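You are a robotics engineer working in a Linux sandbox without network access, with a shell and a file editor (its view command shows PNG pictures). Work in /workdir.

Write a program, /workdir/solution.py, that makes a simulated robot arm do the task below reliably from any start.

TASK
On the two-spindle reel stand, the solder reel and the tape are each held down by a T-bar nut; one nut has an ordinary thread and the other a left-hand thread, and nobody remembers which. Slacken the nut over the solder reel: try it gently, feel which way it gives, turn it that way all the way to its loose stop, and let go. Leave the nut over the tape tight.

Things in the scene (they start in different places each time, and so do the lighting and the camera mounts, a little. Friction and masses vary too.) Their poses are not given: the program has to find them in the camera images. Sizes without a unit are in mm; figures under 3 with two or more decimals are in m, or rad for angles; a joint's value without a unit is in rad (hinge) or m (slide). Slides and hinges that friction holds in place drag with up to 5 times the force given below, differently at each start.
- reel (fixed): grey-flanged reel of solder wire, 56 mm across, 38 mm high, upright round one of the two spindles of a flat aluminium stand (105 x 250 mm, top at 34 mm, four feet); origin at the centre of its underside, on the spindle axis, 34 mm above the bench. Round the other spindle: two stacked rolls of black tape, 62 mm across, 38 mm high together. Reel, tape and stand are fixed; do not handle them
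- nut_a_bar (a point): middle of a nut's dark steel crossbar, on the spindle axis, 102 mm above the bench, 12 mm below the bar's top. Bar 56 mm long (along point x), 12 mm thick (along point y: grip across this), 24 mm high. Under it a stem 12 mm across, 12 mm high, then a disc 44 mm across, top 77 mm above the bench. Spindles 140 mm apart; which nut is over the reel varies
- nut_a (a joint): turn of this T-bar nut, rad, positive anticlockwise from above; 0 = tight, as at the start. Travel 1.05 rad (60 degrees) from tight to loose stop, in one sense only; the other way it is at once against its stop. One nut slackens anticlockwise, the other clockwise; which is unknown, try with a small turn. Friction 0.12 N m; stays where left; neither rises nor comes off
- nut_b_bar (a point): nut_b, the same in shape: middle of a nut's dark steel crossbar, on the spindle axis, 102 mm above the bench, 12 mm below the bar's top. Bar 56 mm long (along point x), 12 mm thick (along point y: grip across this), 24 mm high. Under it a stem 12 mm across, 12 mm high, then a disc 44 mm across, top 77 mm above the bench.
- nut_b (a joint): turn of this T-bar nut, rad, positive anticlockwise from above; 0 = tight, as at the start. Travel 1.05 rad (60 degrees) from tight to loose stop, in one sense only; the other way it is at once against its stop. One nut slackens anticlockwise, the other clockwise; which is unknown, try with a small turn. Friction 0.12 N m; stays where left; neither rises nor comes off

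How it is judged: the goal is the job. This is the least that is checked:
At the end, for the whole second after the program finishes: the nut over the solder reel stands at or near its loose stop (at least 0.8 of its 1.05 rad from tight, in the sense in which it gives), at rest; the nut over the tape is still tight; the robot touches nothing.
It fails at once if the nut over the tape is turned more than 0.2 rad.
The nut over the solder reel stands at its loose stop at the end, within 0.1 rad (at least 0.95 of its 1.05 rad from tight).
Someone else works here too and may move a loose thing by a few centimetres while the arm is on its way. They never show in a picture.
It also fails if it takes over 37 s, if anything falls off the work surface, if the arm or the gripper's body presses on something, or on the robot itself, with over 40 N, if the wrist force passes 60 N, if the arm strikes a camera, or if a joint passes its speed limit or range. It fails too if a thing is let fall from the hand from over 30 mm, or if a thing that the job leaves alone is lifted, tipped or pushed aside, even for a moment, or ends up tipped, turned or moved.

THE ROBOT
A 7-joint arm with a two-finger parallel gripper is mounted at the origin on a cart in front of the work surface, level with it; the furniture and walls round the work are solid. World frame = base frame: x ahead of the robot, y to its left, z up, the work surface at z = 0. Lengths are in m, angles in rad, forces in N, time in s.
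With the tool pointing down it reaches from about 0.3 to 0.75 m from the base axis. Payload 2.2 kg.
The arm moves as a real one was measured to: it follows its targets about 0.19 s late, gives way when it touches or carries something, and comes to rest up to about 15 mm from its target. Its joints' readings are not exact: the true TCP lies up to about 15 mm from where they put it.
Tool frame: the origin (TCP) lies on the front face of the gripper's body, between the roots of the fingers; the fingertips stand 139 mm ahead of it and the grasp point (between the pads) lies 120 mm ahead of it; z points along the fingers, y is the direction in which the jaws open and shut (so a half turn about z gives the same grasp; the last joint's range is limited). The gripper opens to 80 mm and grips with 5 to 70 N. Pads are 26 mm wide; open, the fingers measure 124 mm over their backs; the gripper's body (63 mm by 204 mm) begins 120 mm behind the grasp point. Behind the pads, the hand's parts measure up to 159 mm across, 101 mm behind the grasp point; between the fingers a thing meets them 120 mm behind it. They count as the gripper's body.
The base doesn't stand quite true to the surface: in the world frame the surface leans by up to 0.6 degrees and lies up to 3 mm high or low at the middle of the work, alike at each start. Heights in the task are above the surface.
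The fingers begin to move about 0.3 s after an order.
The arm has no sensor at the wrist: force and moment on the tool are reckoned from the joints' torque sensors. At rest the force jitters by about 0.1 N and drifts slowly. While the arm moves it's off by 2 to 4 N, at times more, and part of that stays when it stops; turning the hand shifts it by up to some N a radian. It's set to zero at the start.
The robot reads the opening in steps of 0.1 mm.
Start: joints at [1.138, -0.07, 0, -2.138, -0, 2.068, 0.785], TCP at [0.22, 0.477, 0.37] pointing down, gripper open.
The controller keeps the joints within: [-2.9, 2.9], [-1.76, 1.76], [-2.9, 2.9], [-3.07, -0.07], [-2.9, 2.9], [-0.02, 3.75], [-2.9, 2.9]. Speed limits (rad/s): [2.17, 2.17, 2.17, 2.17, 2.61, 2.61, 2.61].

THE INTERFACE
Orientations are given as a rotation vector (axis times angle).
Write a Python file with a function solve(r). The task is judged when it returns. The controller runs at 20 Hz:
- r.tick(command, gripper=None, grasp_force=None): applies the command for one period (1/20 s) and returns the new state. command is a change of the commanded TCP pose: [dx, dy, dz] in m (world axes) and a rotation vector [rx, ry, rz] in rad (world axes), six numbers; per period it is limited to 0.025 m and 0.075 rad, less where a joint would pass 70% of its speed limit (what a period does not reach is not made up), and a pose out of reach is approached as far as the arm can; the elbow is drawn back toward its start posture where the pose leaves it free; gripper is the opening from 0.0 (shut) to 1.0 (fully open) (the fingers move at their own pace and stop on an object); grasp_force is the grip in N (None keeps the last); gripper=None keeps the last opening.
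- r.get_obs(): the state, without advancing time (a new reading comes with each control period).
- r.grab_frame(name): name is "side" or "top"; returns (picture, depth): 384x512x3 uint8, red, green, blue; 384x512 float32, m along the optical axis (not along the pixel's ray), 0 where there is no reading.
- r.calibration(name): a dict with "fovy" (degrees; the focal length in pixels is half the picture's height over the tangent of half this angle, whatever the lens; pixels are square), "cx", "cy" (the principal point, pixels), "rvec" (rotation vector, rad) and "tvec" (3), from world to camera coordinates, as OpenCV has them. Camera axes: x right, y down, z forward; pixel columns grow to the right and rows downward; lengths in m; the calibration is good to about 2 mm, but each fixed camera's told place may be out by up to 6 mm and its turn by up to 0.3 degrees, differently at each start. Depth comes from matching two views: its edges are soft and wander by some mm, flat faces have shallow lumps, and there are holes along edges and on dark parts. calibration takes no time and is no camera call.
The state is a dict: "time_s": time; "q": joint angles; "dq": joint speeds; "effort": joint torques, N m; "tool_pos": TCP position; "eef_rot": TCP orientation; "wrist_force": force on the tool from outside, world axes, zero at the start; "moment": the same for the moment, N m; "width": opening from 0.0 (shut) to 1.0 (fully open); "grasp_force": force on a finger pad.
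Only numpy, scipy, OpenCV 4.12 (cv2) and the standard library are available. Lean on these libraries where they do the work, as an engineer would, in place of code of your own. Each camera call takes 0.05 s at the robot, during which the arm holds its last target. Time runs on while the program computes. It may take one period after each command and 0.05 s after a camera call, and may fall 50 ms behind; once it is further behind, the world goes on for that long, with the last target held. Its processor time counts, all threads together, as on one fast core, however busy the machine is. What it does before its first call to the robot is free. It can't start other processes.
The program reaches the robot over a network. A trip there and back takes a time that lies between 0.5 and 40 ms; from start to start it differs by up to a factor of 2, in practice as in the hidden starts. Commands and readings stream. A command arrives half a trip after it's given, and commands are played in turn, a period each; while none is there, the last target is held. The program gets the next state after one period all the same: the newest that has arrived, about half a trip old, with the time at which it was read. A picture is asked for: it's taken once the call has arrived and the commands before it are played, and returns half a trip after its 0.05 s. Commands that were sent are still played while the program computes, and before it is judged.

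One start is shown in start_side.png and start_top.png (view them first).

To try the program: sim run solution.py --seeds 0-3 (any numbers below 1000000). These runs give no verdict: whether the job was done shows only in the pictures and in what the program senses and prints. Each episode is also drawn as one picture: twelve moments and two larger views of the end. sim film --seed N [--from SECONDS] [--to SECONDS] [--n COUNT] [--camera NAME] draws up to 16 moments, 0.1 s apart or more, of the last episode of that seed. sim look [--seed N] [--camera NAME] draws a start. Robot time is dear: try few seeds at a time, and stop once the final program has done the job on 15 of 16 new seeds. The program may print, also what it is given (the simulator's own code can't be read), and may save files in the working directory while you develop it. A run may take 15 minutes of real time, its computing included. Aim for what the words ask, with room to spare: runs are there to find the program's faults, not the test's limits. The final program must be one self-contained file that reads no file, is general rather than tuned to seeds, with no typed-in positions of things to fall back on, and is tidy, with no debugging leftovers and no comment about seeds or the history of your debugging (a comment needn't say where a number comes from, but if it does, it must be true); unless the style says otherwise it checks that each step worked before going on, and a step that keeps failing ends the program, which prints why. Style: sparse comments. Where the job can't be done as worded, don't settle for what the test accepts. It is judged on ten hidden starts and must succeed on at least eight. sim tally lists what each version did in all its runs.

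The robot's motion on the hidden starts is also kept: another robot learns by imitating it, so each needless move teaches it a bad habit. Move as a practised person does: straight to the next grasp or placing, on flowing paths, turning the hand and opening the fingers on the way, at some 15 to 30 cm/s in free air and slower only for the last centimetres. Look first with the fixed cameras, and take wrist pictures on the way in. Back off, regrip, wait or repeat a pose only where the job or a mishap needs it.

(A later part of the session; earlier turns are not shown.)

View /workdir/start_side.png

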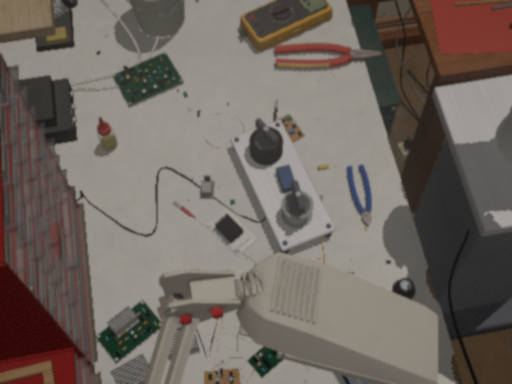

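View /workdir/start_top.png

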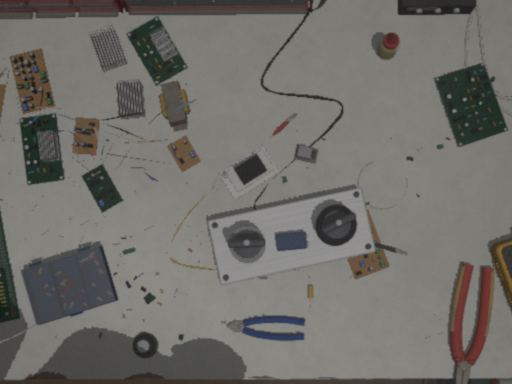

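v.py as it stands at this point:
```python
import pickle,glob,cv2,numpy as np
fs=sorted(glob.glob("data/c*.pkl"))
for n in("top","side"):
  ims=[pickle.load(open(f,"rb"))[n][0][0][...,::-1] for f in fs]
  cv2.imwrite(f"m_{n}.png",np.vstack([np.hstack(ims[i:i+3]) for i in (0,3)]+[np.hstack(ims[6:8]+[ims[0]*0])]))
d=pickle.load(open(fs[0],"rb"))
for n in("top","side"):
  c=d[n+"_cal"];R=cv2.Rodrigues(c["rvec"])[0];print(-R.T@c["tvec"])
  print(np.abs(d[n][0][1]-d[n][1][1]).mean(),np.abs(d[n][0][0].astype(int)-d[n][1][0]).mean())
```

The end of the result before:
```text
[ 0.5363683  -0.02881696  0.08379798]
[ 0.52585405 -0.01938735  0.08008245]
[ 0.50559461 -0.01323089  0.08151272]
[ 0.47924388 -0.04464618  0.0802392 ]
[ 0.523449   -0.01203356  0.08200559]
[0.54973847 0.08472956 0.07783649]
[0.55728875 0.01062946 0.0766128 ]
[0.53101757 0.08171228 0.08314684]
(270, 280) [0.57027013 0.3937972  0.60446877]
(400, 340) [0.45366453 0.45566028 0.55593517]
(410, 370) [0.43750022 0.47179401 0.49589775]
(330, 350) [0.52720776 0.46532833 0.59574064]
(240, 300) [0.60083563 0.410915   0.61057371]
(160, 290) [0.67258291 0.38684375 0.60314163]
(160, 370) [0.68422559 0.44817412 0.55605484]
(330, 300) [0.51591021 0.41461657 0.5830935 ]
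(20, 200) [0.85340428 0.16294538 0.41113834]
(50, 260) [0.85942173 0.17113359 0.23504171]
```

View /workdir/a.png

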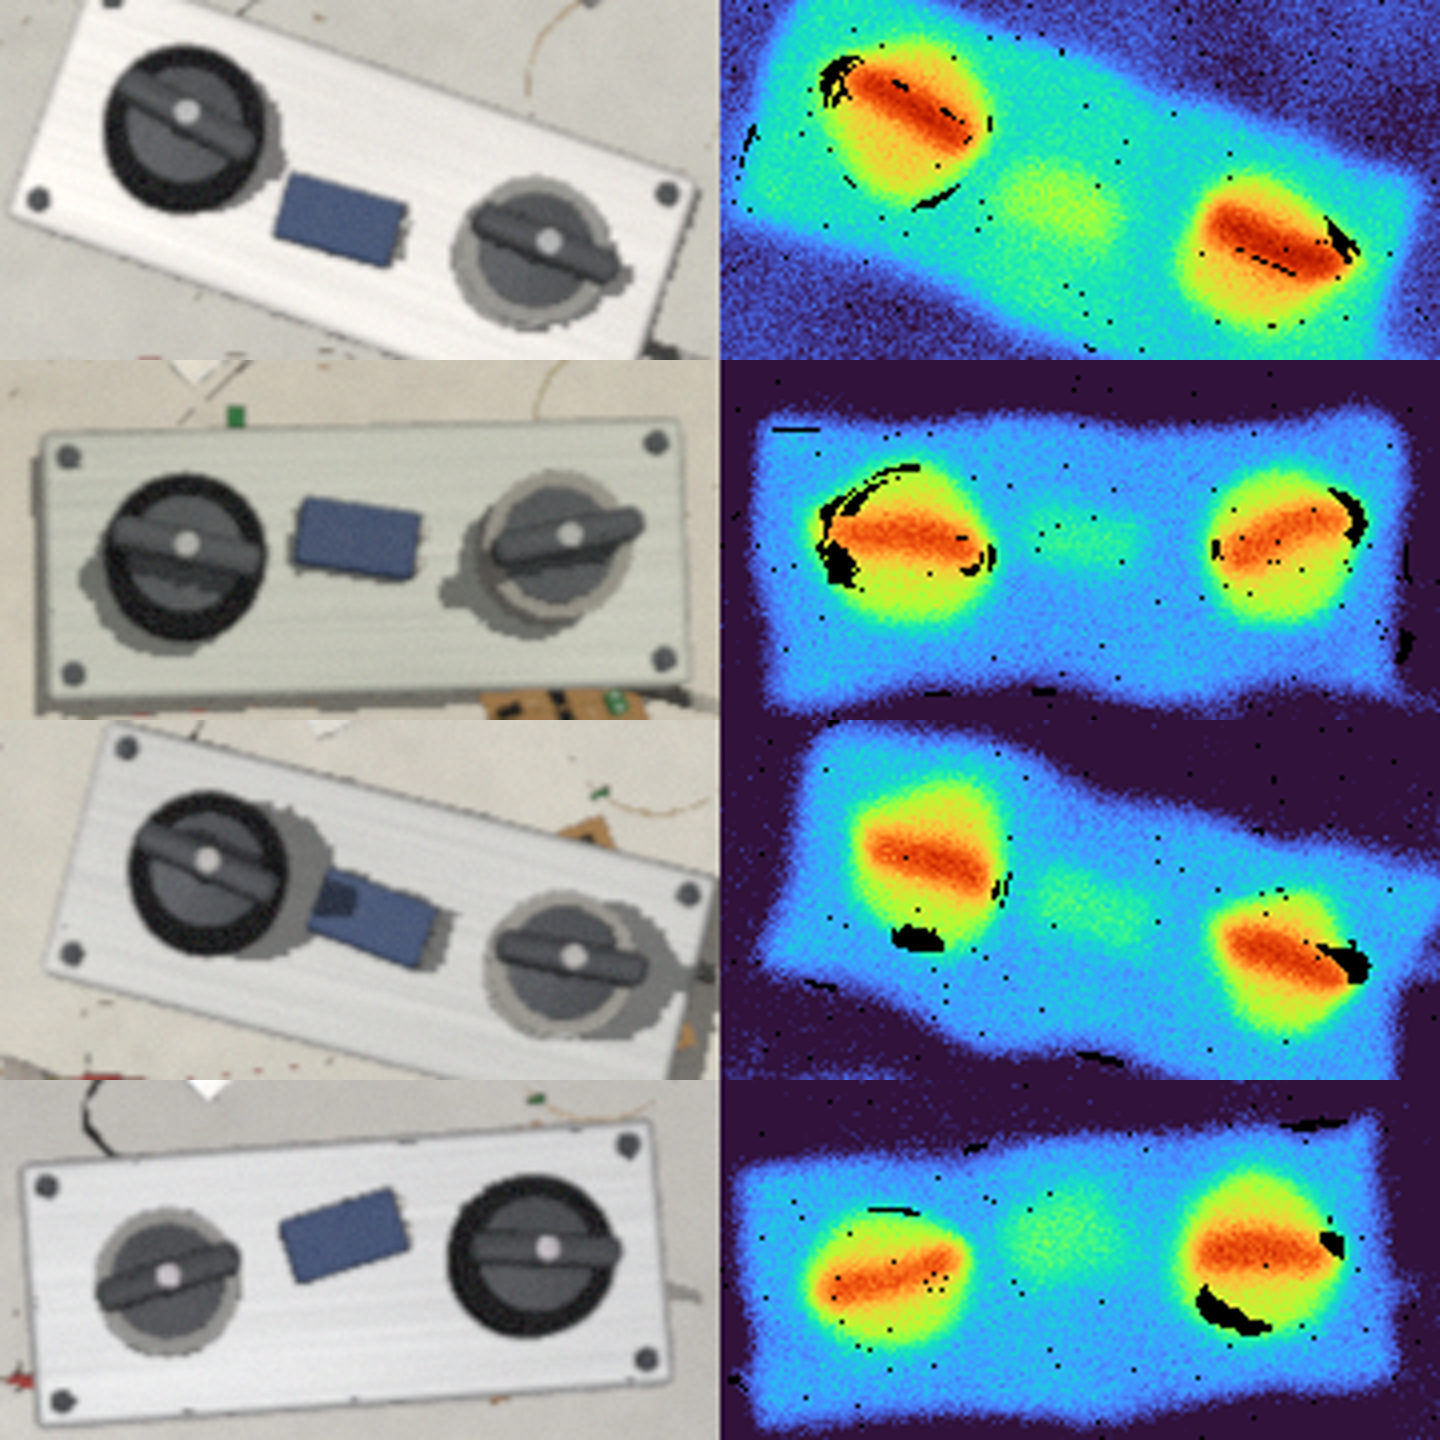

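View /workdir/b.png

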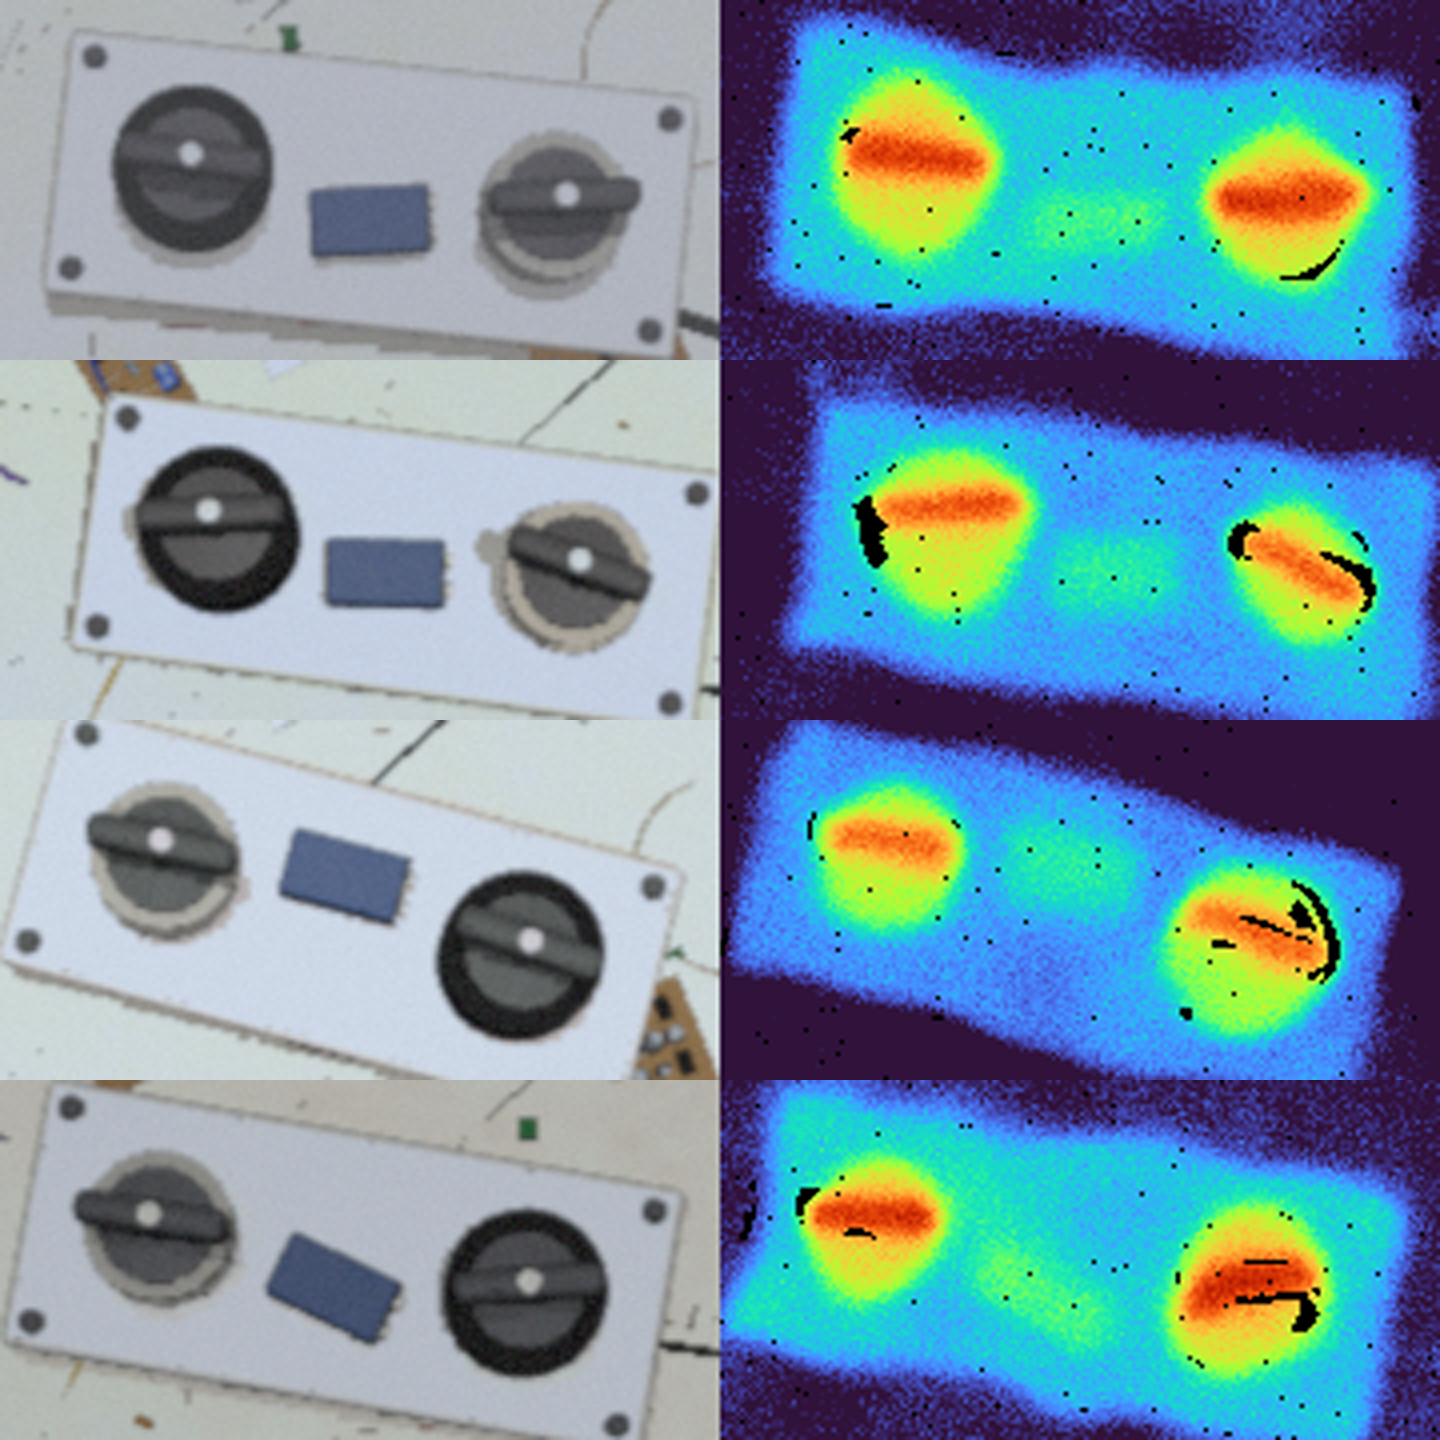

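```bash
cd /workdir; cat > per.py <<'E'
import itertools

import cv2
import numpy as np
from scipy import ndimage
from scipy.spatial.transform import Rotation

BAR_TOP = 0.114
ROLL_TOP = 0.072
SPINDLE_GAP = 0.140


class Failed(Exception):
    pass


class View:
    """Averaged pictures from one fixed camera."""

    def __init__(self, r, name, count=2):
        cal = r.calibration(name)
        frames = [r.grab_frame(name) for _ in range(count)]
        self.grey = np.mean([f[0] for f in frames], axis=(0, 3), dtype=np.float32)
        depths = np.array([f[1] for f in frames])
        self.depth = depths.sum(0) / np.maximum((depths > 0).sum(0), 1)
        self.focal = self.grey.shape[0] / 2 / np.tan(np.radians(cal["fovy"]) / 2)
        self.centre = np.array([cal["cx"], cal["cy"]])
        self.rot = Rotation.from_rotvec(cal["rvec"]).as_matrix()
        self.shift = np.asarray(cal["tvec"])
        self.eye = -self.rot.T @ self.shift

    def cloud(self):
        v, u = np.indices(self.depth.shape)
        rays = np.dstack([(u - self.centre[0]) / self.focal, (v - self.centre[1]) / self.focal, np.ones(u.shape)])
        return (rays * self.depth[..., None] - self.shift) @ self.rot

    def pixel(self, xy, z):
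        p = xy @ self.rot[:, :2].T + z * self.rot[:, 2] + self.shift
        return p[..., :2] / p[..., 2:] * self.focal + self.centre

    def sample(self, xy, z):
        """Brightness at points of the level plane at height z."""
        uv = self.pixel(xy, z)
        return ndimage.map_coordinates(self.grey, [uv[..., 1], uv[..., 0]], order=1, mode="nearest")


def heading(angle):
    return np.stack([np.cos(angle), np.sin(angle)], axis=-1)


def grid(along, across, angle=0.0):
    return along[:, None, None] * heading(angle) + across[None, :, None] * heading(angle + np.pi / 2)


def rough_bars(view):
    """Middle and direction of the two bar-high ridges that stand a spindle gap apart."""
    cloud = view.cloud()
    valid = view.depth > 0
    height = cloud[..., 2] - np.median(cloud[valid, 2][::7])
    labels, _ = ndimage.label(ndimage.binary_closing(valid & (height > 0.055)))
    ridges = []
    for k, box in enumerate(ndimage.find_objects(labels), 1):
        own = (labels[box] == k) & valid[box]
        if own.sum() < 200:
            continue
        points, z = cloud[box][own, :2], height[box][own]
        top = np.percentile(z, 95)
        if abs(top - BAR_TOP) > 0.02 or np.ptp(points, axis=0).max() > 0.1:
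            continue
        ridge = points[z > top - 0.016]
        axis = np.linalg.eigh(np.cov(ridge.T))[1][:, 1]
        ridges.append((ridge.mean(0), np.arctan2(axis[1], axis[0])))

    def misfit(pair):
        return abs(np.linalg.norm(pair[0][0] - pair[1][0]) - SPINDLE_GAP)

    pair = min(itertools.combinations(ridges, 2), key=misfit, default=None)
    if pair is None or misfit(pair) > 0.02:
        raise Failed("the two nuts are not to be seen")
    return pair


def spindle_tip(view, near):
    """The bright spindle end in the middle of a dark bar."""
    steps = np.arange(-0.024, 0.0241, 0.0005)
    points = near + grid(steps, steps)
    patch = view.sample(points, BAR_TOP)
    ring = np.zeros((27, 27), np.uint8)
    cv2.circle(ring, (13, 13), 13, 1, 1)
    spot = cv2.GaussianBlur(patch, (0, 0), 4) - cv2.dilate(patch, ring)
    spot[np.linalg.norm(points - near, axis=-1) > 0.016] = -np.inf
    peak = points[np.unravel_index(spot.argmax(), spot.shape)]
    inside = np.linalg.norm(points - peak, axis=-1) < 0.006
    weight = np.maximum(patch[inside] - (patch[inside].max() + patch[inside].min()) / 2, 0)
    return np.average(points[inside], axis=0, weights=weight)


def bar_angle(view, middle, near):
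    """The direction along which the bar's long edges add up most sharply."""
    along, across = np.arange(-0.026, 0.0261, 0.001), np.arange(-0.010, 0.0101, 0.0005)
    along = along[abs(along) > 0.006]
    angles = near + np.radians(np.arange(-25, 25.1, 0.5))
    score = [np.sum(np.diff(np.log(view.sample(middle + grid(along, across, a), BAR_TOP) + 5).mean(0)) ** 2)
             for a in angles]
    return angles[ndimage.gaussian_filter1d(score, 3).argmax()]


def rim_brightness(view, middle):
    return np.percentile(view.sample(middle + 0.025 * heading(np.linspace(0, 2 * np.pi, 72)), ROLL_TOP), 65)
E
cat > t.py <<'E'
import pickle,glob,time,sys
from per import *
class R:
    def __init__(s,d):s.d=d;s.k=0
    def calibration(s,n):return s.d[n+"_cal"]
    def grab_frame(s,n):s.k+=1;return s.d[n][s.k%len(s.d[n])]
out=[]
for f in sorted(glob.glob("data/c*.pkl")):
    r=R(pickle.load(open(f,"rb")));t=time.time();v=View(r,"top");row=[];ms=[]
    for m,a in rough_bars(v):
        c=spindle_tip(v,m);b=bar_angle(v,c,a);ms.append(c)
        s=View(r,"side");cs=spindle_tip(s,c)
        print(f[5:7],c.round(4),((c-m)*1e3).round(1),np.degrees([b%np.pi,b-a]).round(1),"rim",rim_brightness(v,c).round(),"side",((cs-c)*1e3).round(1))
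        st=np.arange(-.04,.04,.0004)
        for vv,cc in((v,c),(s,cs)):
            p=np.uint8(np.clip(vv.sample(cc+grid(st,st,b),BAR_TOP)*2,0,255));p=cv2.cvtColor(p,cv2.COLOR_GRAY2BGR)
            cv2.rectangle(p,(85,30),(115,170),(0,0,255));row.append(p)
    print("  gap",np.linalg.norm(ms[0]-ms[1]),time.time()-t);out.append(np.hstack(row))
cv2.imwrite("a.png",np.hstack([np.vstack(out[:4]),np.vstack(out[4:8])]))
P=s.cloud()[s.depth>0];L=P[(P[:,2]>.3)&(P[:,0]<.75)&(P[:,1]>.1)&(P[:,0]>.3)]
for x in np.arange(.3,.75,.03):
    q=L[(L[:,0]>x)&(L[:,0]<x+.03)]
    if len(q)>20:print(round(x,2),len(q),np.percentile(q[:,1],[1,99]).round(3),np.percentile(q[:,2],[1,50,99]).round(3))
E
python3 t.py
```

View /workdir/a.png

```text
c0 [0.5601 0.0369] [-1.8  1.8] [60.8 -5.5] rim 23.0 side [-6.8  7.7]
c0 [ 0.5129 -0.0946] [ 2.2 -0.2] [68.   3.5] rim 99.0 side [12.4 -7.4]
  gap 0.13978439621273597 0.09013891220092773
c1 [0.5243 0.0459] [-5.2 -2.2] [76.  -7.5] rim 22.0 side [ 3.6 -8. ]
c1 [ 0.525  -0.0933] [-3.  -0.9] [105.1   0.5] rim 95.0 side [ -9.2 -15. ]
  gap 0.13919957317077336 0.08117461204528809
c2 [0.5203 0.0449] [-0.1  2.9] [64.9 -2. ] rim 22.0 side [4.1 9.3]
c2 [ 0.4805 -0.0894] [-2.4 -2.9] [77.2  7. ] rim 100.0 side [ 5.2 10.7]
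  gap 0.14013083136576818 0.07845354080200195
c3 [ 0.4826 -0.1101] [ 1.9 -1.9] [86.2 -0.5] rim 23.0 side [-0.   3.1]
c3 [0.4741 0.0296] [0.6 0.1] [106.6  -2. ] rim 97.0 side [-15.6  -3.7]
  gap 0.13996899197734278 0.07693815231323242
c4 [0.53   0.0524] [-0.9  1. ] [83.2 -3.5] rim 41.0 side [2.2 7.8]
c4 [ 0.5181 -0.0872] [-0.2 -0.1] [93.1 -2. ] rim 97.0 side [1.5 8.4]
  gap 0.1401435248903773 0.07724523544311523
c5 [0.5594 0.1418] [-2.3  4.3] [91.3 -0.5] rim 22.0 side [1.1 1.1]
c5 [0.5382 0.0041] [-0.7  1.9] [69.  9.] rim 109.0 side [1.8 1. ]
  gap 0.13933537541474905 0.11289763450622559
c6 [0.5783 0.085 ] [-4.2  1.3] [75.5 -9. ] rim 113.0 side [ 5.9 -0.1]
c6 [ 0.5372 -0.048 ] [-4.   3.6] [68.7  1.5] rim 23.0 side [ 7.  -0.1]
  gap 0.13922368655830966 0.08325433731079102
c7 [0.5468 0.159 ] [-1.1  0.5] [80.6 -7. ] rim 89.0 side [-0.9  2.4]
c7 [0.5204 0.0217] [-0.1 -2.2] [92.3 -7.5] rim 19.0 side [-1.   2.8]
  gap 0.1398849777479911 0.08626723289489746
0.3 196 [0.433 0.455] [0.377 0.407 0.42 ]
0.42 357 [0.369 0.482] [0.404 0.551 0.56 ]
0.45 1878 [0.41  0.487] [0.533 0.568 0.577]
0.48 2494 [0.394 0.487] [0.553 0.581 0.59 ]
0.51 3118 [0.337 0.484] [0.478 0.594 0.604]
0.54 3623 [0.358 0.477] [0.536 0.606 0.616]
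0.57 3410 [0.365 0.463] [0.448 0.614 0.623]
0.6 2179 [0.37 0.45] [0.463 0.614 0.623]
0.63 1574 [0.333 0.42 ] [0.43  0.617 0.632]
0.66 2141 [0.312 0.451] [0.458 0.607 0.637]
0.69 748 [0.31  0.458] [0.346 0.578 0.604]
```

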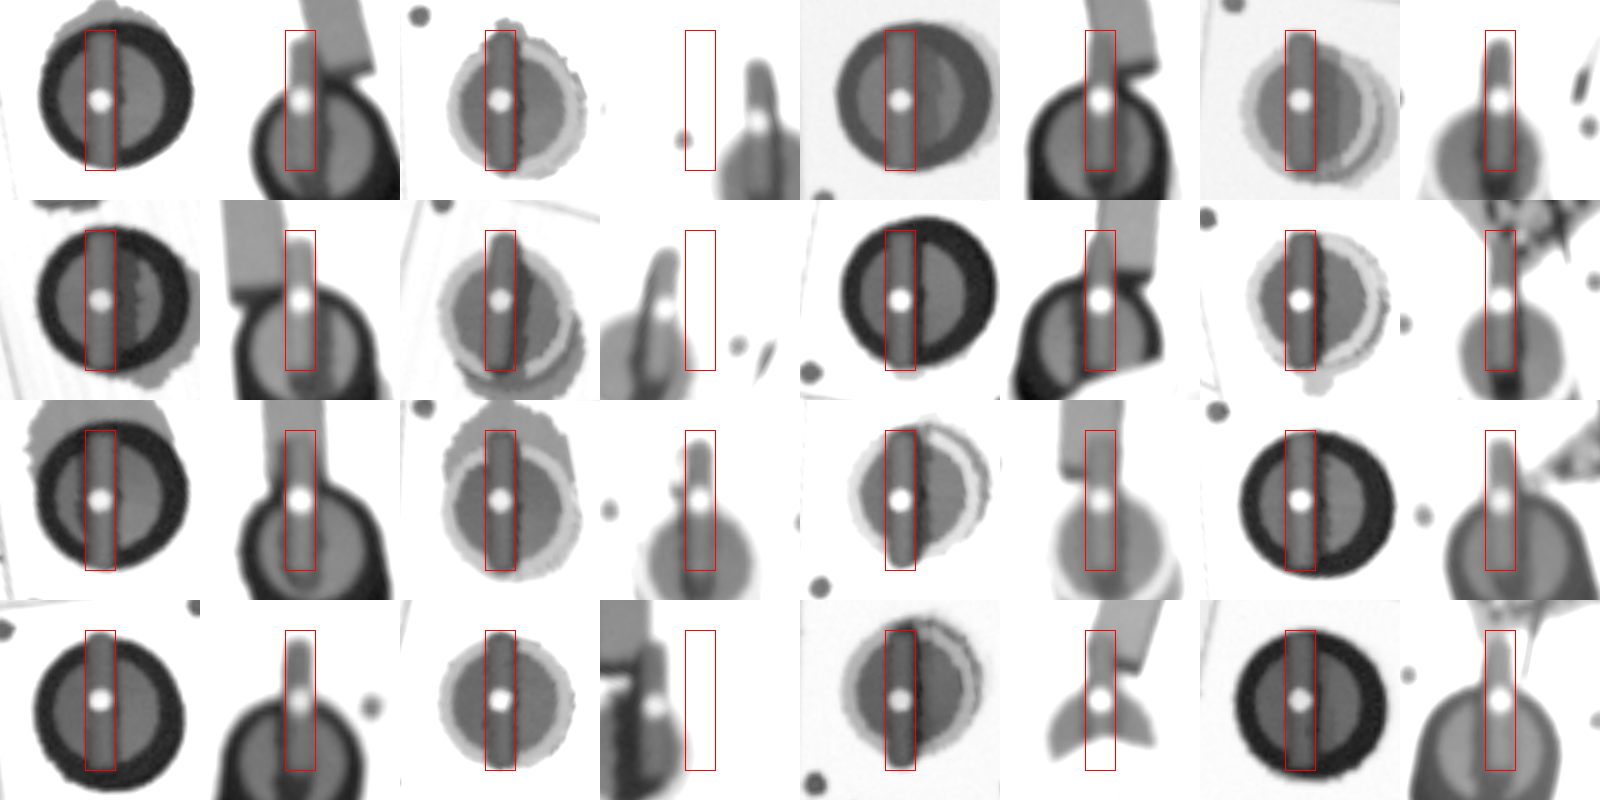

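```bash
cd /workdir; cat per.py > e1.py; cat >> e1.py <<'E'

import pickle,os
def solve(r):
    v=View(r,"top");ns=[]
    for m,a in rough_bars(v):
        c=spindle_tip(v,m);ns.append((rim_brightness(v,c),c,bar_angle(v,c,a)%np.pi))
    _,c,a=max(ns,key=lambda n:n[0])
    o=r.get_obs();cmd=np.r_[o["tool_pos"],2*np.arctan2(o["eef_rot"][1],o["eef_rot"][0])]
    log=[];pics={}
    def step(t,tag,**k):
        nonlocal cmd
        d=t-cmd;cmd=t.copy();o=r.tick([*d[:3],0,0,d[3]],**k);log.append((tag,cmd.copy(),o));return o
    def go(t,T,tag,**k):
        s=cmd.copy();n=int(T*20)
        for i in range(1,n+1):
            u=i/n;o=step(s+(t-s)*(u*u*(3-2*u)),tag,**k)
        return o
    def pic(k):
        pics[k]={n:r.grab_frame(n) for n in("top","side")};pics[k]["obs"]=r.get_obs()
    G=np.r_[c,0.139+0.092,a]
    go(G+[0,0,.06,0],2.5,"go");o=go(cmd,1,"hover");pic("hover")
    e=G+[0,0,.06,0]-np.r_[o["tool_pos"],a]
    go(G+e,1,"down");go(cmd,1,"rest");pic("down")
    go(cmd,2,"close",gripper=0,grasp_force=40);pic("grip")
    G=cmd.copy()
    for i,d in enumerate([.004,.004]):
        for s in(1,-1):
            t=G.copy();t[i]+=s*d;go(t,.3,"p%d"%i);go(cmd,.6,"p%d"%i)
    go(G,.3,"c");go(cmd,.5,"c")
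    for s in (1,-1):
        go(G+[0,0,0,s*.15],1,"yaw");go(cmd,.6,"yawh");go(G,.7,"back");go(cmd,.4,"back")
    go(cmd,1.2,"open",gripper=1);go(G+[0,0,.06,0],.7,"up")
    pickle.dump(dict(log=log,pics=pics,c=c,a=a,cal={n:r.calibration(n) for n in("top","side")}),open("data/e%d.pkl"%int(abs(r.calibration("top")["tvec"][0])*1e6),"wb"))
E
sim run e1.py --seeds 0-1
cat > pl.py <<'E'
import pickle,sys,numpy as np
from scipy.spatial.transform import Rotation as Ro
np.set_printoptions(suppress=True,linewidth=200,formatter={'float':lambda x:"%7.2f"%x})
d=pickle.load(open(sys.argv[1],"rb"));G=np.r_[d["c"],.231]
for tag,c,o in d["log"][::int(sys.argv[2])]:
    M=Ro.from_rotvec(o["eef_rot"]).as_matrix();y=np.arctan2(M[1,0],M[0,0])
    w=lambda x:(x+np.pi)%(2*np.pi)-np.pi
    print("%5.2f %-5s"%(o["time_s"],tag),(c[:3]-G)*1e3,"%6.3f"%w(c[3]-d["a"]),(o["tool_pos"]-G)*1e3,"%6.3f"%w(y-d["a"]),"tilt",M[:2,2]*120,"F",o["wrist_force"],o["moment"],"%.1f %.1f"%(o["width"]*80,o["grasp_force"]))
E
python3 pl.py data/e61013.pkl 3
```

```text
seed 0: ran (20.97 s)
  peaks (forces smoothed over 0.04 s; joint_speed as a share of its limit): {'wrist_N': 5.51, 'joint_speed': 0.32}
seed 1: ran (20.97 s)
  peaks (forces smoothed over 0.04 s; joint_speed as a share of its limit): {'wrist_N': 6.54, 'joint_speed': 0.47}
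seed 0 drawn, picture: /workdir/pics/film_10_0.png
seed 1 drawn, picture: /workdir/pics/film_10_1.png
2 run
 0.16 go    [-292.58  570.16  138.83] -0.051 [-292.92  570.84  138.92] -0.051 tilt [  -0.06   -0.12] F [  -0.13    0.00   -0.13] [  -0.02    0.01    0.00] 80.0 0.0
 0.31 go    [-287.60  560.46  137.49] -0.050 [-292.89  570.73  138.79] -0.051 tilt [  -0.07   -0.15] F [  -0.36   -0.50    0.16] [  -0.07    0.08    0.04] 80.0 0.0
 0.46 go    [-277.31  540.41  134.71] -0.048 [-290.09  567.41  136.18] -0.057 tilt [  -0.40   -0.76] F [  -2.29   -0.72   -0.63] [  -0.15    0.34    0.11] 80.0 0.0
 0.61 go    [-262.46  511.47  130.71] -0.045 [-280.20  554.07  131.34] -0.062 tilt [  -1.22   -1.97] F [   0.02    0.52   -1.20] [   0.02   -0.08    0.01] 80.0 0.0
 0.76 go    [-243.81  475.14  125.69] -0.042 [-263.66  529.35  127.27] -0.065 tilt [  -2.11   -2.55] F [  -1.19    1.30   -2.15] [   0.15    0.04    0.00] 80.0 0.0
 0.91 go    [-222.13  432.89  119.85] -0.038 [-242.82  494.97  123.44] -0.065 tilt [  -2.44   -2.70] F [  -0.88    0.70   -1.34] [   0.11    0.06    0.01] 80.0 0.0
 1.06 go    [-198.18  386.20  113.39] -0.034 [-219.73  452.97  118.75] -0.064 tilt [  -2.54   -2.75] F [  -0.83    1.00   -0.71] [   0.18    0.06   -0.02] 80.0 0.0
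 1.21 go    [-172.70  336.55  106.53] -0.030 [-195.29  405.30  113.06] -0.061 tilt [  -2.61   -2.65] F [   0.25    0.78   -0.90] [   0.13   -0.14   -0.03] 80.0 0.0
 1.36 go    [-146.46  285.42   99.46] -0.025 [-170.34  353.85  106.73] -0.058 tilt [  -2.65   -2.31] F [  -1.36    0.82   -0.72] [   0.14    0.16    0.00] 80.0 0.0
 1.51 go    [-120.22  234.29   92.39] -0.021 [-145.77  300.73  100.16] -0.054 tilt [  -2.60   -1.69] F [  -0.06    0.96   -0.95] [   0.13   -0.05   -0.03] 80.0 0.0
 1.66 go    [ -94.75  184.64   85.53] -0.016 [-122.26  247.96   93.84] -0.050 tilt [  -2.37   -0.79] F [   0.25    2.37   -3.00] [   0.29   -0.17   -0.10] 80.0 0.0
 1.81 go    [ -70.79  137.95   79.07] -0.012 [-102.13  196.98   88.81] -0.045 tilt [  -1.69    0.82] F [   0.24   -0.67   -0.26] [  -0.19   -0.08    0.02] 80.0 0.0
 1.96 go    [ -49.11   95.70   73.23] -0.009 [ -84.72  149.25   82.21] -0.038 tilt [  -0.93    2.01] F [  -0.57    1.56   -1.22] [   0.21    0.04   -0.07] 80.0 0.0
 2.11 go    [ -30.46   59.37   68.21] -0.005 [ -66.28  105.44   77.06] -0.028 tilt [  -0.05    1.20] F [  -1.05    0.86   -2.50] [   0.00    0.05   -0.02] 80.0 0.0
 2.26 go    [ -15.62   30.43   64.21] -0.003 [ -48.54   68.56   72.67] -0.023 tilt [   0.20    0.95] F [  -2.43    0.19   -0.57] [  -0.02    0.42    0.06] 80.0 0.0
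 2.41 go    [  -5.32   10.38   61.43] -0.001 [ -32.66   38.89   68.50] -0.019 tilt [   0.10    0.77] F [  -1.63    0.14   -1.94] [  -0.07    0.24    0.04] 80.0 0.0
 2.56 go    [  -0.35    0.68   60.09] -0.000 [ -19.98   16.57   64.49] -0.016 tilt [  -0.24    0.32] F [   0.18   -0.04   -0.51] [  -0.07   -0.04   -0.01] 80.0 0.0
 2.71 hover [   0.00    0.00   60.00]  0.000 [ -11.61    2.83   61.18] -0.015 tilt [  -0.63   -0.34] F [  -0.59   -0.62   -1.84] [  -0.18    0.02    0.02] 80.0 0.0
 2.86 hover [   0.00    0.00   60.00]  0.000 [  -7.57   -0.11   59.20] -0.012 tilt [  -0.95   -0.92] F [  -1.53   -0.17   -0.99] [  -0.12    0.20    0.05] 80.0 0.0
 3.01 hover [   0.00    0.00   60.00]  0.000 [  -6.14    1.32   58.69] -0.009 tilt [  -1.04   -1.14] F [  -0.53    0.73   -0.98] [   0.04    0.04   -0.01] 80.0 0.0
 3.16 hover [   0.00    0.00   60.00]  0.000 [  -5.84    1.86   58.86] -0.008 tilt [  -0.99   -1.16] F [   0.41    0.48   -1.80] [  -0.02   -0.14   -0.03] 80.0 0.0
 3.31 hover [   0.00    0.00   60.00]  0.000 [  -5.84    1.55   58.92] -0.009 tilt [  -0.98   -1.17] F [   0.35    0.43   -1.41] [  -0.02   -0.13   -0.02] 80.0 0.0
 3.46 hover [   0.00    0.00   60.00]  0.000 [  -5.87    1.36   58.93] -0.009 tilt [  -0.97   -1.17] F [  -0.08    0.54   -0.96] [   0.01   -0.05   -0.02] 80.0 0.0
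 3.61 hover [   0.00    0.00   60.00]  0.000 [  -5.87    1.38   58.93] -0.009 tilt [  -0.97   -1.17] F [  -0.30    0.52   -1.24] [  -0.00   -0.04   -0.01] 80.0 0.0
 3.88 down  [   0.36   -0.08   56.42]  0.000 [  -5.90    1.24   58.92] -0.009 tilt [  -0.98   -1.17] F [  -0.19    0.06   -1.17] [  -0.04   -0.02   -0.00] 80.0 0.0
 4.03 down  [   1.27   -0.30   47.27]  0.000 [  -5.82    1.35   57.88] -0.009 tilt [  -1.14   -1.18] F [  -0.71    1.32   -0.52] [   0.16    0.07   -0.04] 80.0 0.0
 4.17 down  [   2.50   -0.59   34.94]  0.000 [  -4.31    1.16   52.78] -0.010 tilt [  -1.13   -1.18] F [  -0.73    1.75   -0.39] [   0.22    0.05   -0.04] 80.0 0.0
 4.33 down  [   3.80   -0.89   21.81]  0.000 [  -1.67    0.65   42.62] -0.010 tilt [  -1.20   -1.26] F [  -1.59    0.82   -2.21] [   0.04    0.14    0.01] 80.0 0.0
 4.47 down  [   4.95   -1.16   10.28]  0.000 [   0.69    0.23   29.18] -0.010 tilt [  -1.42   -1.38] F [  -0.44    0.45   -0.49] [  -0.02    0.05    0.00] 80.0 0.0
 4.62 down  [   5.71   -1.34    2.72]  0.000 [   2.31   -0.11   15.92] -0.009 tilt [  -1.69   -1.48] F [  -2.33    0.17   -0.36] [   0.01    0.34    0.05] 80.0 0.0
 4.78 rest  [   5.87   -1.38    1.07]  0.000 [   3.55   -0.47    6.08] -0.009 tilt [  -1.93   -1.58] F [  -1.32   -0.20   -1.21] [  -0.09    0.15    0.05] 80.0 0.0
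 4.92 rest  [   5.87   -1.38    1.07]  0.000 [   4.08   -0.71    1.52] -0.009 tilt [  -2.08   -1.62] F [  -1.40    0.69   -1.85] [   0.06    0.15    0.01] 80.0 0.0
 5.08 rest  [   5.87   -1.38    1.07]  0.000 [   4.26   -0.75    1.04] -0.009 tilt [  -1.98   -1.45] F [  -1.65    0.23   -1.33] [  -0.03    0.20    0.04] 80.0 0.0
 5.22 rest  [   5.87   -1.38    1.07]  0.000 [   4.34   -0.76    0.89] -0.010 tilt [  -1.91   -1.27] F [  -2.14    0.19   -0.90] [  -0.06    0.30    0.07] 80.0 0.0
 5.38 rest  [   5.87   -1.38    1.07]  0.000 [   4.39   -0.68    0.72] -0.010 tilt [  -1.88   -1.08] F [  -2.04    0.49   -1.06] [  -0.02    0.28    0.06] 80.0 0.0
 5.53 rest  [   5.87   -1.38    1.07]  0.000 [   4.42   -0.58    0.56] -0.010 tilt [  -1.85   -0.90] F [  -1.80   -0.37   -1.18] [  -0.12    0.23    0.07] 80.0 0.0
 5.67 rest  [   5.87   -1.38    1.07]  0.000 [   4.45   -0.49    0.42] -0.010 tilt [  -1.83   -0.74] F [  -1.69   -0.16   -1.09] [  -0.11    0.23    0.05] 80.0 0.0
 5.94 close [   5.87   -1.38    1.07]  0.000 [   4.47   -0.48    0.25] -0.010 tilt [  -1.79   -0.50] F [  -1.59   -0.09   -1.51] [  -0.12    0.17    0.05] 80.0 0.0
 6.09 close [   5.87   -1.38    1.07]  0.000 [   4.50   -0.38    0.18] -0.010 tilt [  -1.77   -0.41] F [  -1.44    0.29   -1.81] [  -0.05    0.15    0.04] 80.0 0.0
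 6.24 close [   5.87   -1.38    1.07]  0.000 [   4.54   -0.21    0.09] -0.010 tilt [  -1.76   -0.28] F [  -1.36    0.44   -2.03] [  -0.11    0.11    0.04] 74.6 0.0
 6.39 close [   5.87   -1.38    1.07]  0.000 [   4.56   -0.18    0.00] -0.010 tilt [  -1.73   -0.15] F [  -0.92    0.17   -1.62] [  -0.07    0.05    0.02] 60.2 0.0
 6.54 close [   5.87   -1.38    1.07]  0.000 [   4.57   -0.15   -0.07] -0.010 tilt [  -1.71   -0.02] F [  -1.13    0.45   -1.42] [  -0.05    0.10    0.03] 45.4 0.0
 6.69 close [   5.87   -1.38    1.07]  0.000 [   4.59   -0.10   -0.15] -0.010 tilt [  -1.70    0.10] F [  -1.19    0.79   -1.43] [   0.02    0.09   -0.00] 30.4 0.0
 6.84 close [   5.87   -1.38    1.07]  0.000 [   5.48   -0.49    0.13] -0.011 tilt [  -1.05    0.08] F [   2.32   -1.30   -6.39] [  -0.74   -1.07    0.04] 15.7 2.2
 6.99 close [   5.87   -1.38    1.07]  0.000 [   6.58   -1.33    0.03] -0.011 tilt [  -0.29    0.00] F [  -1.21    1.07    0.83] [  -0.20    0.01    0.16] 10.1 39.9
 7.14 close [   5.87   -1.38    1.07]  0.000 [   6.55   -1.45   -0.00] -0.011 tilt [  -0.28    0.10] F [  -1.65    0.98    1.43] [  -0.20    0.07    0.16] 10.1 39.8
 7.29 close [   5.87   -1.38    1.07]  0.000 [   6.53   -1.55   -0.00] -0.011 tilt [  -0.26    0.19] F [  -1.61    1.18    1.02] [  -0.26    0.02    0.17] 10.1 39.8
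 7.44 close [   5.87   -1.38    1.07]  0.000 [   6.51   -1.65   -0.01] -0.012 tilt [  -0.24    0.28] F [  -1.40    0.62    0.99] [  -0.32   -0.02    0.17] 10.1 39.9
 7.59 close [   5.87   -1.38    1.07]  0.000 [   6.49   -1.74   -0.01] -0.012 tilt [  -0.23    0.37] F [  -0.97    0.73    0.96] [  -0.34   -0.08    0.16] 10.1 39.8
 7.74 close [   5.87   -1.38    1.07]  0.000 [   6.48   -1.82   -0.02] -0.012 tilt [  -0.22    0.44] F [  -0.82    0.88    0.96] [  -0.33   -0.11    0.13] 10.1 39.8
 8.01 p0    [   6.17   -1.38    1.07]  0.000 [   6.46   -1.89   -0.02] -0.012 tilt [  -0.21    0.51] F [  -0.58    0.97    0.92] [  -0.29   -0.20    0.13] 10.1 39.8
 8.16 p0    [   8.83   -1.38    1.07]  0.000 [   6.49   -1.90   -0.01] -0.011 tilt [  -0.20    0.52] F [  -0.75    0.80    0.72] [  -0.34   -0.08    0.11] 10.1 39.8
 8.31 p0    [   9.87   -1.38    1.07]  0.000 [   6.54   -1.89    0.02] -0.011 tilt [  -0.19    0.52] F [  -1.76    0.68    0.62] [  -0.38    0.18    0.11] 10.1 39.8
 8.46 p0    [   9.87   -1.38    1.07]  0.000 [   6.55   -1.90    0.02] -0.011 tilt [  -0.19    0.53] F [  -1.83    0.70    0.91] [  -0.38    0.26    0.13] 10.1 39.9
 8.61 p0    [   9.87   -1.38    1.07]  0.000 [   6.56   -1.92    0.01] -0.010 tilt [  -0.19    0.54] F [  -2.23    0.68    1.30] [  -0.34    0.33    0.11] 10.1 39.9
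 8.76 p0    [   9.87   -1.38    1.07]  0.000 [   6.57   -1.94    0.00] -0.010 tilt [  -0.19    0.55] F [  -2.34    0.92    1.58] [  -0.33    0.38    0.11] 10.1 39.9
 8.91 p0    [   9.28   -1.38    1.07]  0.000 [   6.58   -1.95   -0.00] -0.009 tilt [  -0.18    0.57] F [  -2.58    0.65    1.90] [  -0.34    0.45    0.11] 10.1 39.9
 9.06 p0    [   3.94   -1.38    1.07]  0.000 [   6.57   -1.98   -0.02] -0.009 tilt [  -0.19    0.58] F [  -2.85    0.99    2.22] [  -0.28    0.50    0.11] 10.1 39.9
 9.21 p0    [   1.87   -1.38    1.07]  0.000 [   6.55   -2.04   -0.01] -0.009 tilt [  -0.18    0.61] F [  -2.56    1.06    1.70] [  -0.20    0.39    0.12] 10.1 39.9
 9.36 p0    [   1.87   -1.38    1.07]  0.000 [   6.52   -2.07   -0.01] -0.009 tilt [  -0.18    0.64] F [  -1.87    1.29    1.28] [  -0.22    0.21    0.11] 10.1 39.9
 9.51 p0    [   1.87   -1.38    1.07]  0.000 [   6.51   -2.09   -0.01] -0.009 tilt [  -0.17    0.66] F [  -1.67    1.17    1.14] [  -0.23    0.19    0.09] 10.1 39.9
 9.66 p0    [   1.87   -1.38    1.07]  0.000 [   6.51   -2.11   -0.01] -0.009 tilt [  -0.17    0.67] F [  -1.90    0.78    1.32] [  -0.24    0.23    0.10] 10.1 39.9
 9.81 p1    [   2.17   -1.08    1.07]  0.000 [   6.51   -2.12   -0.02] -0.008 tilt [  -0.17    0.69] F [  -1.92    0.70    1.43] [  -0.27    0.21    0.11] 10.1 39.9
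 9.96 p1    [   4.83    1.58    1.07]  0.000 [   6.51   -2.07   -0.02] -0.008 tilt [  -0.18    0.67] F [  -1.92   -0.15    1.89] [  -0.49    0.28    0.11] 10.1 39.9
10.11 p1    [   5.87    2.62    1.07]  0.000 [   6.55   -1.84   -0.03] -0.006 tilt [  -0.21    0.54] F [  -2.44   -0.66    2.16] [  -0.71    0.32    0.09] 10.0 39.9
10.26 p1    [   5.87    2.62    1.07]  0.000 [   6.57   -1.74   -0.03] -0.004 tilt [  -0.22    0.46] F [  -2.03   -0.94    2.03] [  -0.75    0.24    0.07] 10.0 39.9
10.41 p1    [   5.87    2.62    1.07]  0.000 [   6.57   -1.75   -0.04] -0.004 tilt [  -0.22    0.46] F [  -1.92   -1.02    1.96] [  -0.75    0.24    0.07] 10.0 39.9
10.56 p1    [   5.87    2.62    1.07]  0.000 [   6.57   -1.76   -0.04] -0.004 tilt [  -0.22    0.47] F [  -2.01   -0.85    2.13] [  -0.74    0.23    0.06] 10.0 39.9
10.71 p1    [   5.87    2.03    1.07]  0.000 [   6.56   -1.76   -0.04] -0.004 tilt [  -0.22    0.48] F [  -1.81   -0.98    1.89] [  -0.74    0.22    0.05] 10.0 39.9
10.86 p1    [   5.87   -3.30    1.07]  0.000 [   6.55   -1.86   -0.04] -0.004 tilt [  -0.22    0.50] F [  -1.52    0.26    2.34] [  -0.38    0.17    0.08] 10.0 39.9
11.01 p1    [   5.87   -5.38    1.07]  0.000 [   6.51   -2.04   -0.05] -0.004 tilt [  -0.21    0.53] F [  -1.13    2.45    1.95] [   0.27    0.02    0.08] 10.0 39.9
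11.16 p1    [   5.87   -5.38    1.07]  0.000 [   6.50   -2.08   -0.05] -0.005 tilt [  -0.21    0.56] F [  -1.42    2.42    1.94] [   0.27    0.04    0.09] 10.0 39.9
11.31 p1    [   5.87   -5.38    1.07]  0.000 [   6.50   -2.11   -0.05] -0.005 tilt [  -0.20    0.59] F [  -1.48    2.43    1.70] [   0.24    0.06    0.09] 10.0 39.9
11.46 p1    [   5.87   -5.38    1.07]  0.000 [   6.49   -2.14   -0.06] -0.005 tilt [  -0.20    0.61] F [  -1.18    2.32    1.87] [   0.22    0.05    0.08] 10.0 39.9
11.61 c     [   5.87   -5.08    1.07]  0.000 [   6.49   -2.16   -0.05] -0.005 tilt [  -0.19    0.64] F [  -1.53    2.37    1.75] [   0.24    0.05    0.09] 10.0 39.9
11.76 c     [   5.87   -2.42    1.07]  0.000 [   6.49   -2.15   -0.05] -0.005 tilt [  -0.19    0.66] F [  -1.52    1.84    1.81] [   0.03    0.07    0.08] 10.0 39.9
11.91 c     [   5.87   -1.38    1.07]  0.000 [   6.50   -2.10   -0.06] -0.005 tilt [  -0.19    0.68] F [  -1.59    0.59    1.79] [  -0.30    0.10    0.07] 10.0 39.9
12.06 c     [   5.87   -1.38    1.07]  0.000 [   6.50   -2.11   -0.05] -0.005 tilt [  -0.18    0.69] F [  -1.31    0.63    1.62] [  -0.34    0.11    0.09] 10.0 39.9
12.21 c     [   5.87   -1.38    1.07]  0.000 [   6.49   -2.12   -0.06] -0.005 tilt [  -0.18    0.70] F [  -1.68    0.56    1.71] [  -0.34    0.09    0.09] 10.0 39.9
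12.36 c     [   5.87   -1.38    1.07]  0.000 [   6.49   -2.14   -0.06] -0.005 tilt [  -0.18    0.72] F [  -1.46    0.49    1.44] [  -0.33    0.12    0.08] 10.0 39.9
12.51 yaw   [   5.87   -1.38    1.07]  0.009 [   6.49   -2.15   -0.06] -0.005 tilt [  -0.18    0.73] F [  -1.42    0.72    1.57] [  -0.35    0.11    0.07] 10.0 39.9
12.66 yaw   [   5.87   -1.38    1.07]  0.032 [   6.51   -2.07   -0.06] -0.004 tilt [  -0.19    0.66] F [  -1.07    0.64    1.86] [  -0.37    0.09    0.02] 10.0 39.9
12.81 yaw   [   5.87   -1.38    1.07]  0.064 [   6.52   -1.98   -0.06]  0.007 tilt [  -0.21    0.59] F [  -0.33    1.48    1.11] [  -0.28   -0.09   -0.20] 10.0 40.0
12.96 yaw   [   5.87   -1.38    1.07]  0.097 [   6.51   -2.01   -0.06]  0.028 tilt [  -0.20    0.62] F [  -2.22   -0.15    2.79] [  -0.41    0.46   -0.21] 10.0 40.0
13.11 yaw   [   5.87   -1.38    1.07]  0.127 [   6.50   -2.05   -0.07]  0.051 tilt [  -0.19    0.67] F [  -1.96    0.36    2.26] [  -0.31    0.42   -0.54] 10.1 40.4
13.26 yaw   [   5.87   -1.38    1.07]  0.146 [   6.49   -2.12   -0.07]  0.072 tilt [  -0.19    0.70] F [  -2.82   -0.35    1.43] [  -0.39    0.54   -0.69] 10.4 40.8
13.41 yawh  [   5.87   -1.38    1.07]  0.150 [   6.48   -2.15   -0.07]  0.086 tilt [  -0.18    0.73] F [  -4.37   -0.18    1.94] [  -0.29    0.80   -0.78] 10.6 41.2
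13.56 yawh  [   5.87   -1.38    1.07]  0.150 [   6.48   -2.17   -0.07]  0.091 tilt [  -0.18    0.74] F [  -4.80    0.18    1.99] [  -0.27    0.88   -0.84] 10.6 41.4
13.71 yawh  [   5.87   -1.38    1.07]  0.150 [   6.48   -2.17   -0.07]  0.092 tilt [  -0.18    0.75] F [  -4.55   -0.06    1.99] [  -0.35    0.85   -0.83] 10.6 41.4
13.86 yawh  [   5.87   -1.38    1.07]  0.150 [   6.48   -2.18   -0.08]  0.092 tilt [  -0.18    0.75] F [  -4.71   -0.12    1.84] [  -0.33    0.84   -0.83] 10.6 41.4
14.01 back  [   5.87   -1.38    1.07]  0.148 [   6.48   -2.18   -0.07]  0.092 tilt [  -0.18    0.75] F [  -4.77    0.15    1.98] [  -0.31    0.87   -0.83] 10.6 41.5
14.16 back  [   5.87   -1.38    1.07]  0.120 [   6.48   -2.20   -0.07]  0.092 tilt [  -0.18    0.75] F [  -4.50    0.25    1.99] [  -0.24    0.84   -0.82] 10.6 41.5
14.31 back  [   5.87   -1.38    1.07]  0.075 [   6.47   -2.23   -0.07]  0.089 tilt [  -0.18    0.75] F [  -4.57    0.84    1.96] [  -0.09    0.84   -0.78] 10.6 41.3
14.46 back  [   5.87   -1.38    1.07]  0.030 [   6.47   -2.23   -0.07]  0.065 tilt [  -0.18    0.75] F [  -3.84   -0.30    1.58] [  -0.21    0.66   -0.44] 10.3 40.4
14.61 back  [   5.87   -1.38    1.07]  0.002 [   6.47   -2.23   -0.07]  0.038 tilt [  -0.18    0.75] F [  -3.60   -0.68    1.17] [  -0.26    0.52   -0.05] 10.0 40.0
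14.76 back  [   5.87   -1.38    1.07]  0.000 [   6.47   -2.23   -0.07]  0.020 tilt [  -0.18    0.75] F [  -3.41   -0.32   -0.13] [  -0.24    0.46    0.17] 10.0 40.0
14.91 back  [   5.87   -1.38    1.07]  0.000 [   6.47   -2.23   -0.08]  0.017 tilt [  -0.18    0.75] F [  -3.21   -0.16    0.19] [  -0.22    0.40    0.23] 10.0 40.0
15.06 back  [   5.87   -1.38    1.07]  0.000 [   6.47   -2.23   -0.07]  0.017 tilt [  -0.18    0.75] F [  -3.15    0.11    0.12] [  -0.20    0.42    0.22] 10.0 40.0
15.21 yaw   [   5.87   -1.38    1.07] -0.009 [   6.47   -2.23   -0.07]  0.016 tilt [  -0.18    0.75] F [  -3.22   -0.34    0.32] [  -0.20    0.41    0.23] 10.0 40.0
15.36 yaw   [   5.87   -1.38    1.07] -0.032 [   6.47   -2.23   -0.07]  0.010 tilt [  -0.18    0.75] F [  -2.43   -0.57   -0.34] [  -0.25    0.20    0.27] 10.0 40.0
15.51 yaw   [   5.87   -1.38    1.07] -0.064 [   6.47   -2.23   -0.07] -0.008 tilt [  -0.18    0.75] F [  -1.12   -1.40   -2.20] [  -0.50   -0.30    0.30] 10.0 40.0
15.66 yaw   [   5.87   -1.38    1.07] -0.097 [   6.58   -2.25   -0.02] -0.035 tilt [  -0.11    0.74] F [   2.02   -1.46   -4.61] [  -0.62   -0.91    0.22] 10.0 40.0
15.81 yaw   [   5.87   -1.38    1.07] -0.127 [   6.69   -2.28   -0.01] -0.066 tilt [  -0.03    0.72] F [   1.65   -1.42   -4.47] [  -0.63   -0.85    0.18] 10.0 40.0
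15.96 yaw   [   5.87   -1.38    1.07] -0.146 [   6.79   -2.37   -0.00] -0.096 tilt [   0.04    0.71] F [   1.05    0.01   -3.84] [  -0.40   -0.73    0.18] 10.0 40.0
16.11 yawh  [   5.87   -1.38    1.07] -0.150 [   6.86   -2.42    0.00] -0.117 tilt [   0.09    0.70] F [   0.85   -0.25   -3.80] [  -0.43   -0.69    0.17] 10.0 40.0
16.26 yawh  [   5.87   -1.38    1.07] -0.150 [   6.89   -2.45    0.00] -0.127 tilt [   0.12    0.69] F [   0.95   -0.22   -3.31] [  -0.45   -0.66    0.19] 10.0 40.0
16.41 yawh  [   5.87   -1.38    1.07] -0.150 [   6.90   -2.46    0.00] -0.130 tilt [   0.12    0.69] F [   0.60   -0.33   -3.35] [  -0.43   -0.63    0.20] 10.0 40.0
16.56 yawh  [   5.87   -1.38    1.07] -0.150 [   6.90   -2.47   -0.00] -0.131 tilt [   0.12    0.69] F [   0.84   -0.28   -3.47] [  -0.41   -0.69    0.18] 10.0 40.0
16.71 back  [   5.87   -1.38    1.07] -0.148 [   6.91   -2.47    0.00] -0.131 tilt [   0.12    0.69] F [   1.00    0.02   -3.36] [  -0.37   -0.67    0.19] 10.0 40.0
16.86 back  [   5.87   -1.38    1.07] -0.120 [   6.90   -2.48    0.00] -0.131 tilt [   0.13    0.69] F [   0.84   -0.05   -3.46] [  -0.36   -0.67    0.18] 10.0 40.0
17.01 back  [   5.87   -1.38    1.07] -0.075 [   6.90   -2.48    0.00] -0.128 tilt [   0.12    0.68] F [   1.06   -0.29   -3.24] [  -0.42   -0.69    0.12] 10.0 40.0
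17.16 back  [   5.87   -1.38    1.07] -0.030 [   6.91   -2.47    0.00] -0.107 tilt [   0.12    0.68] F [  -0.02    0.24   -2.05] [  -0.35   -0.37   -0.22] 10.0 40.0
17.31 back  [   5.87   -1.38    1.07] -0.002 [   6.88   -2.39   -0.03] -0.073 tilt [   0.11    0.69] F [  -4.04   -0.04    1.18] [  -0.36    0.78   -0.17] 10.0 40.1
17.46 back  [   5.87   -1.38    1.07]  0.000 [   6.81   -2.33   -0.07] -0.045 tilt [   0.07    0.71] F [  -5.49   -1.85    2.67] [  -0.68    1.18   -0.07] 10.0 40.1
17.61 back  [   5.87   -1.38    1.07]  0.000 [   6.77   -2.31   -0.07] -0.034 tilt [   0.04    0.72] F [  -6.14   -1.91    1.32] [  -0.77    1.22   -0.06] 10.0 40.1
17.76 back  [   5.87   -1.38    1.07]  0.000 [   6.76   -2.29   -0.07] -0.031 tilt [   0.03    0.71] F [  -6.40   -1.89    1.37] [  -0.73    1.28   -0.05] 10.0 40.1
17.91 open  [   5.87   -1.38    1.07]  0.000 [   6.76   -2.28   -0.07] -0.031 tilt [   0.03    0.70] F [  -6.42   -1.77    1.12] [  -0.70    1.27   -0.06] 10.0 40.1
18.06 open  [   5.87   -1.38    1.07]  0.000 [   6.76   -2.28   -0.07] -0.030 tilt [   0.03    0.70] F [  -6.11   -1.85    1.15] [  -0.69    1.26   -0.06] 10.0 40.1
18.21 open  [   5.87   -1.38    1.07]  0.000 [   6.93   -1.16   -0.10] -0.024 tilt [   0.02    0.73] F [  -2.78   -0.95   -2.82] [  -0.36    0.32    0.14] 20.1 0.0
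18.36 open  [   5.87   -1.38    1.07]  0.000 [   7.19    0.24   -0.10] -0.021 tilt [   0.02    0.78] F [  -2.01   -2.02   -2.49] [  -0.54    0.23    0.16] 34.7 0.0
18.51 open  [   5.87   -1.38    1.07]  0.000 [   7.21    0.38   -0.10] -0.020 tilt [   0.02    0.78] F [  -1.86   -2.09   -1.89] [  -0.54    0.20    0.15] 49.6 0.0
18.66 open  [   5.87   -1.38    1.07]  0.000 [   7.21    0.38   -0.10] -0.020 tilt [   0.02    0.78] F [  -1.67   -2.08   -2.40] [  -0.52    0.24    0.15] 64.5 0.0
18.81 open  [   5.87   -1.38    1.07]  0.000 [   7.21    0.38   -0.10] -0.020 tilt [   0.02    0.78] F [  -1.84   -2.07   -1.99] [  -0.50    0.25    0.15] 78.0 0.0
18.96 open  [   5.87   -1.38    1.07]  0.000 [   7.21    0.38   -0.10] -0.020 tilt [   0.02    0.78] F [  -1.78   -2.37   -2.06] [  -0.54    0.20    0.15] 79.9 0.0
19.11 up    [   5.87   -1.38    8.16]  0.000 [   7.21    0.38   -0.10] -0.020 tilt [   0.02    0.78] F [  -1.53   -2.40   -2.12] [  -0.54    0.19    0.14] 80.0 0.0
19.26 up    [   5.87   -1.38   24.69]  0.000 [   7.35    0.36    0.68] -0.019 tilt [   0.19    0.75] F [  -1.23   -1.69   -2.76] [  -0.46    0.11    0.10] 80.0 0.0
19.41 up    [   5.87   -1.38   43.58]  0.000 [   7.80    0.34    9.30] -0.019 tilt [   0.33    0.76] F [  -1.30   -0.33   -2.87] [  -0.23    0.13    0.07] 80.0 0.0
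19.56 up    [   5.87   -1.38   57.75]  0.000 [   8.70    0.30   27.68] -0.019 tilt [   0.59    0.80] F [   1.57    2.16    0.09] [   0.29   -0.22   -0.14] 80.0 0.0
```

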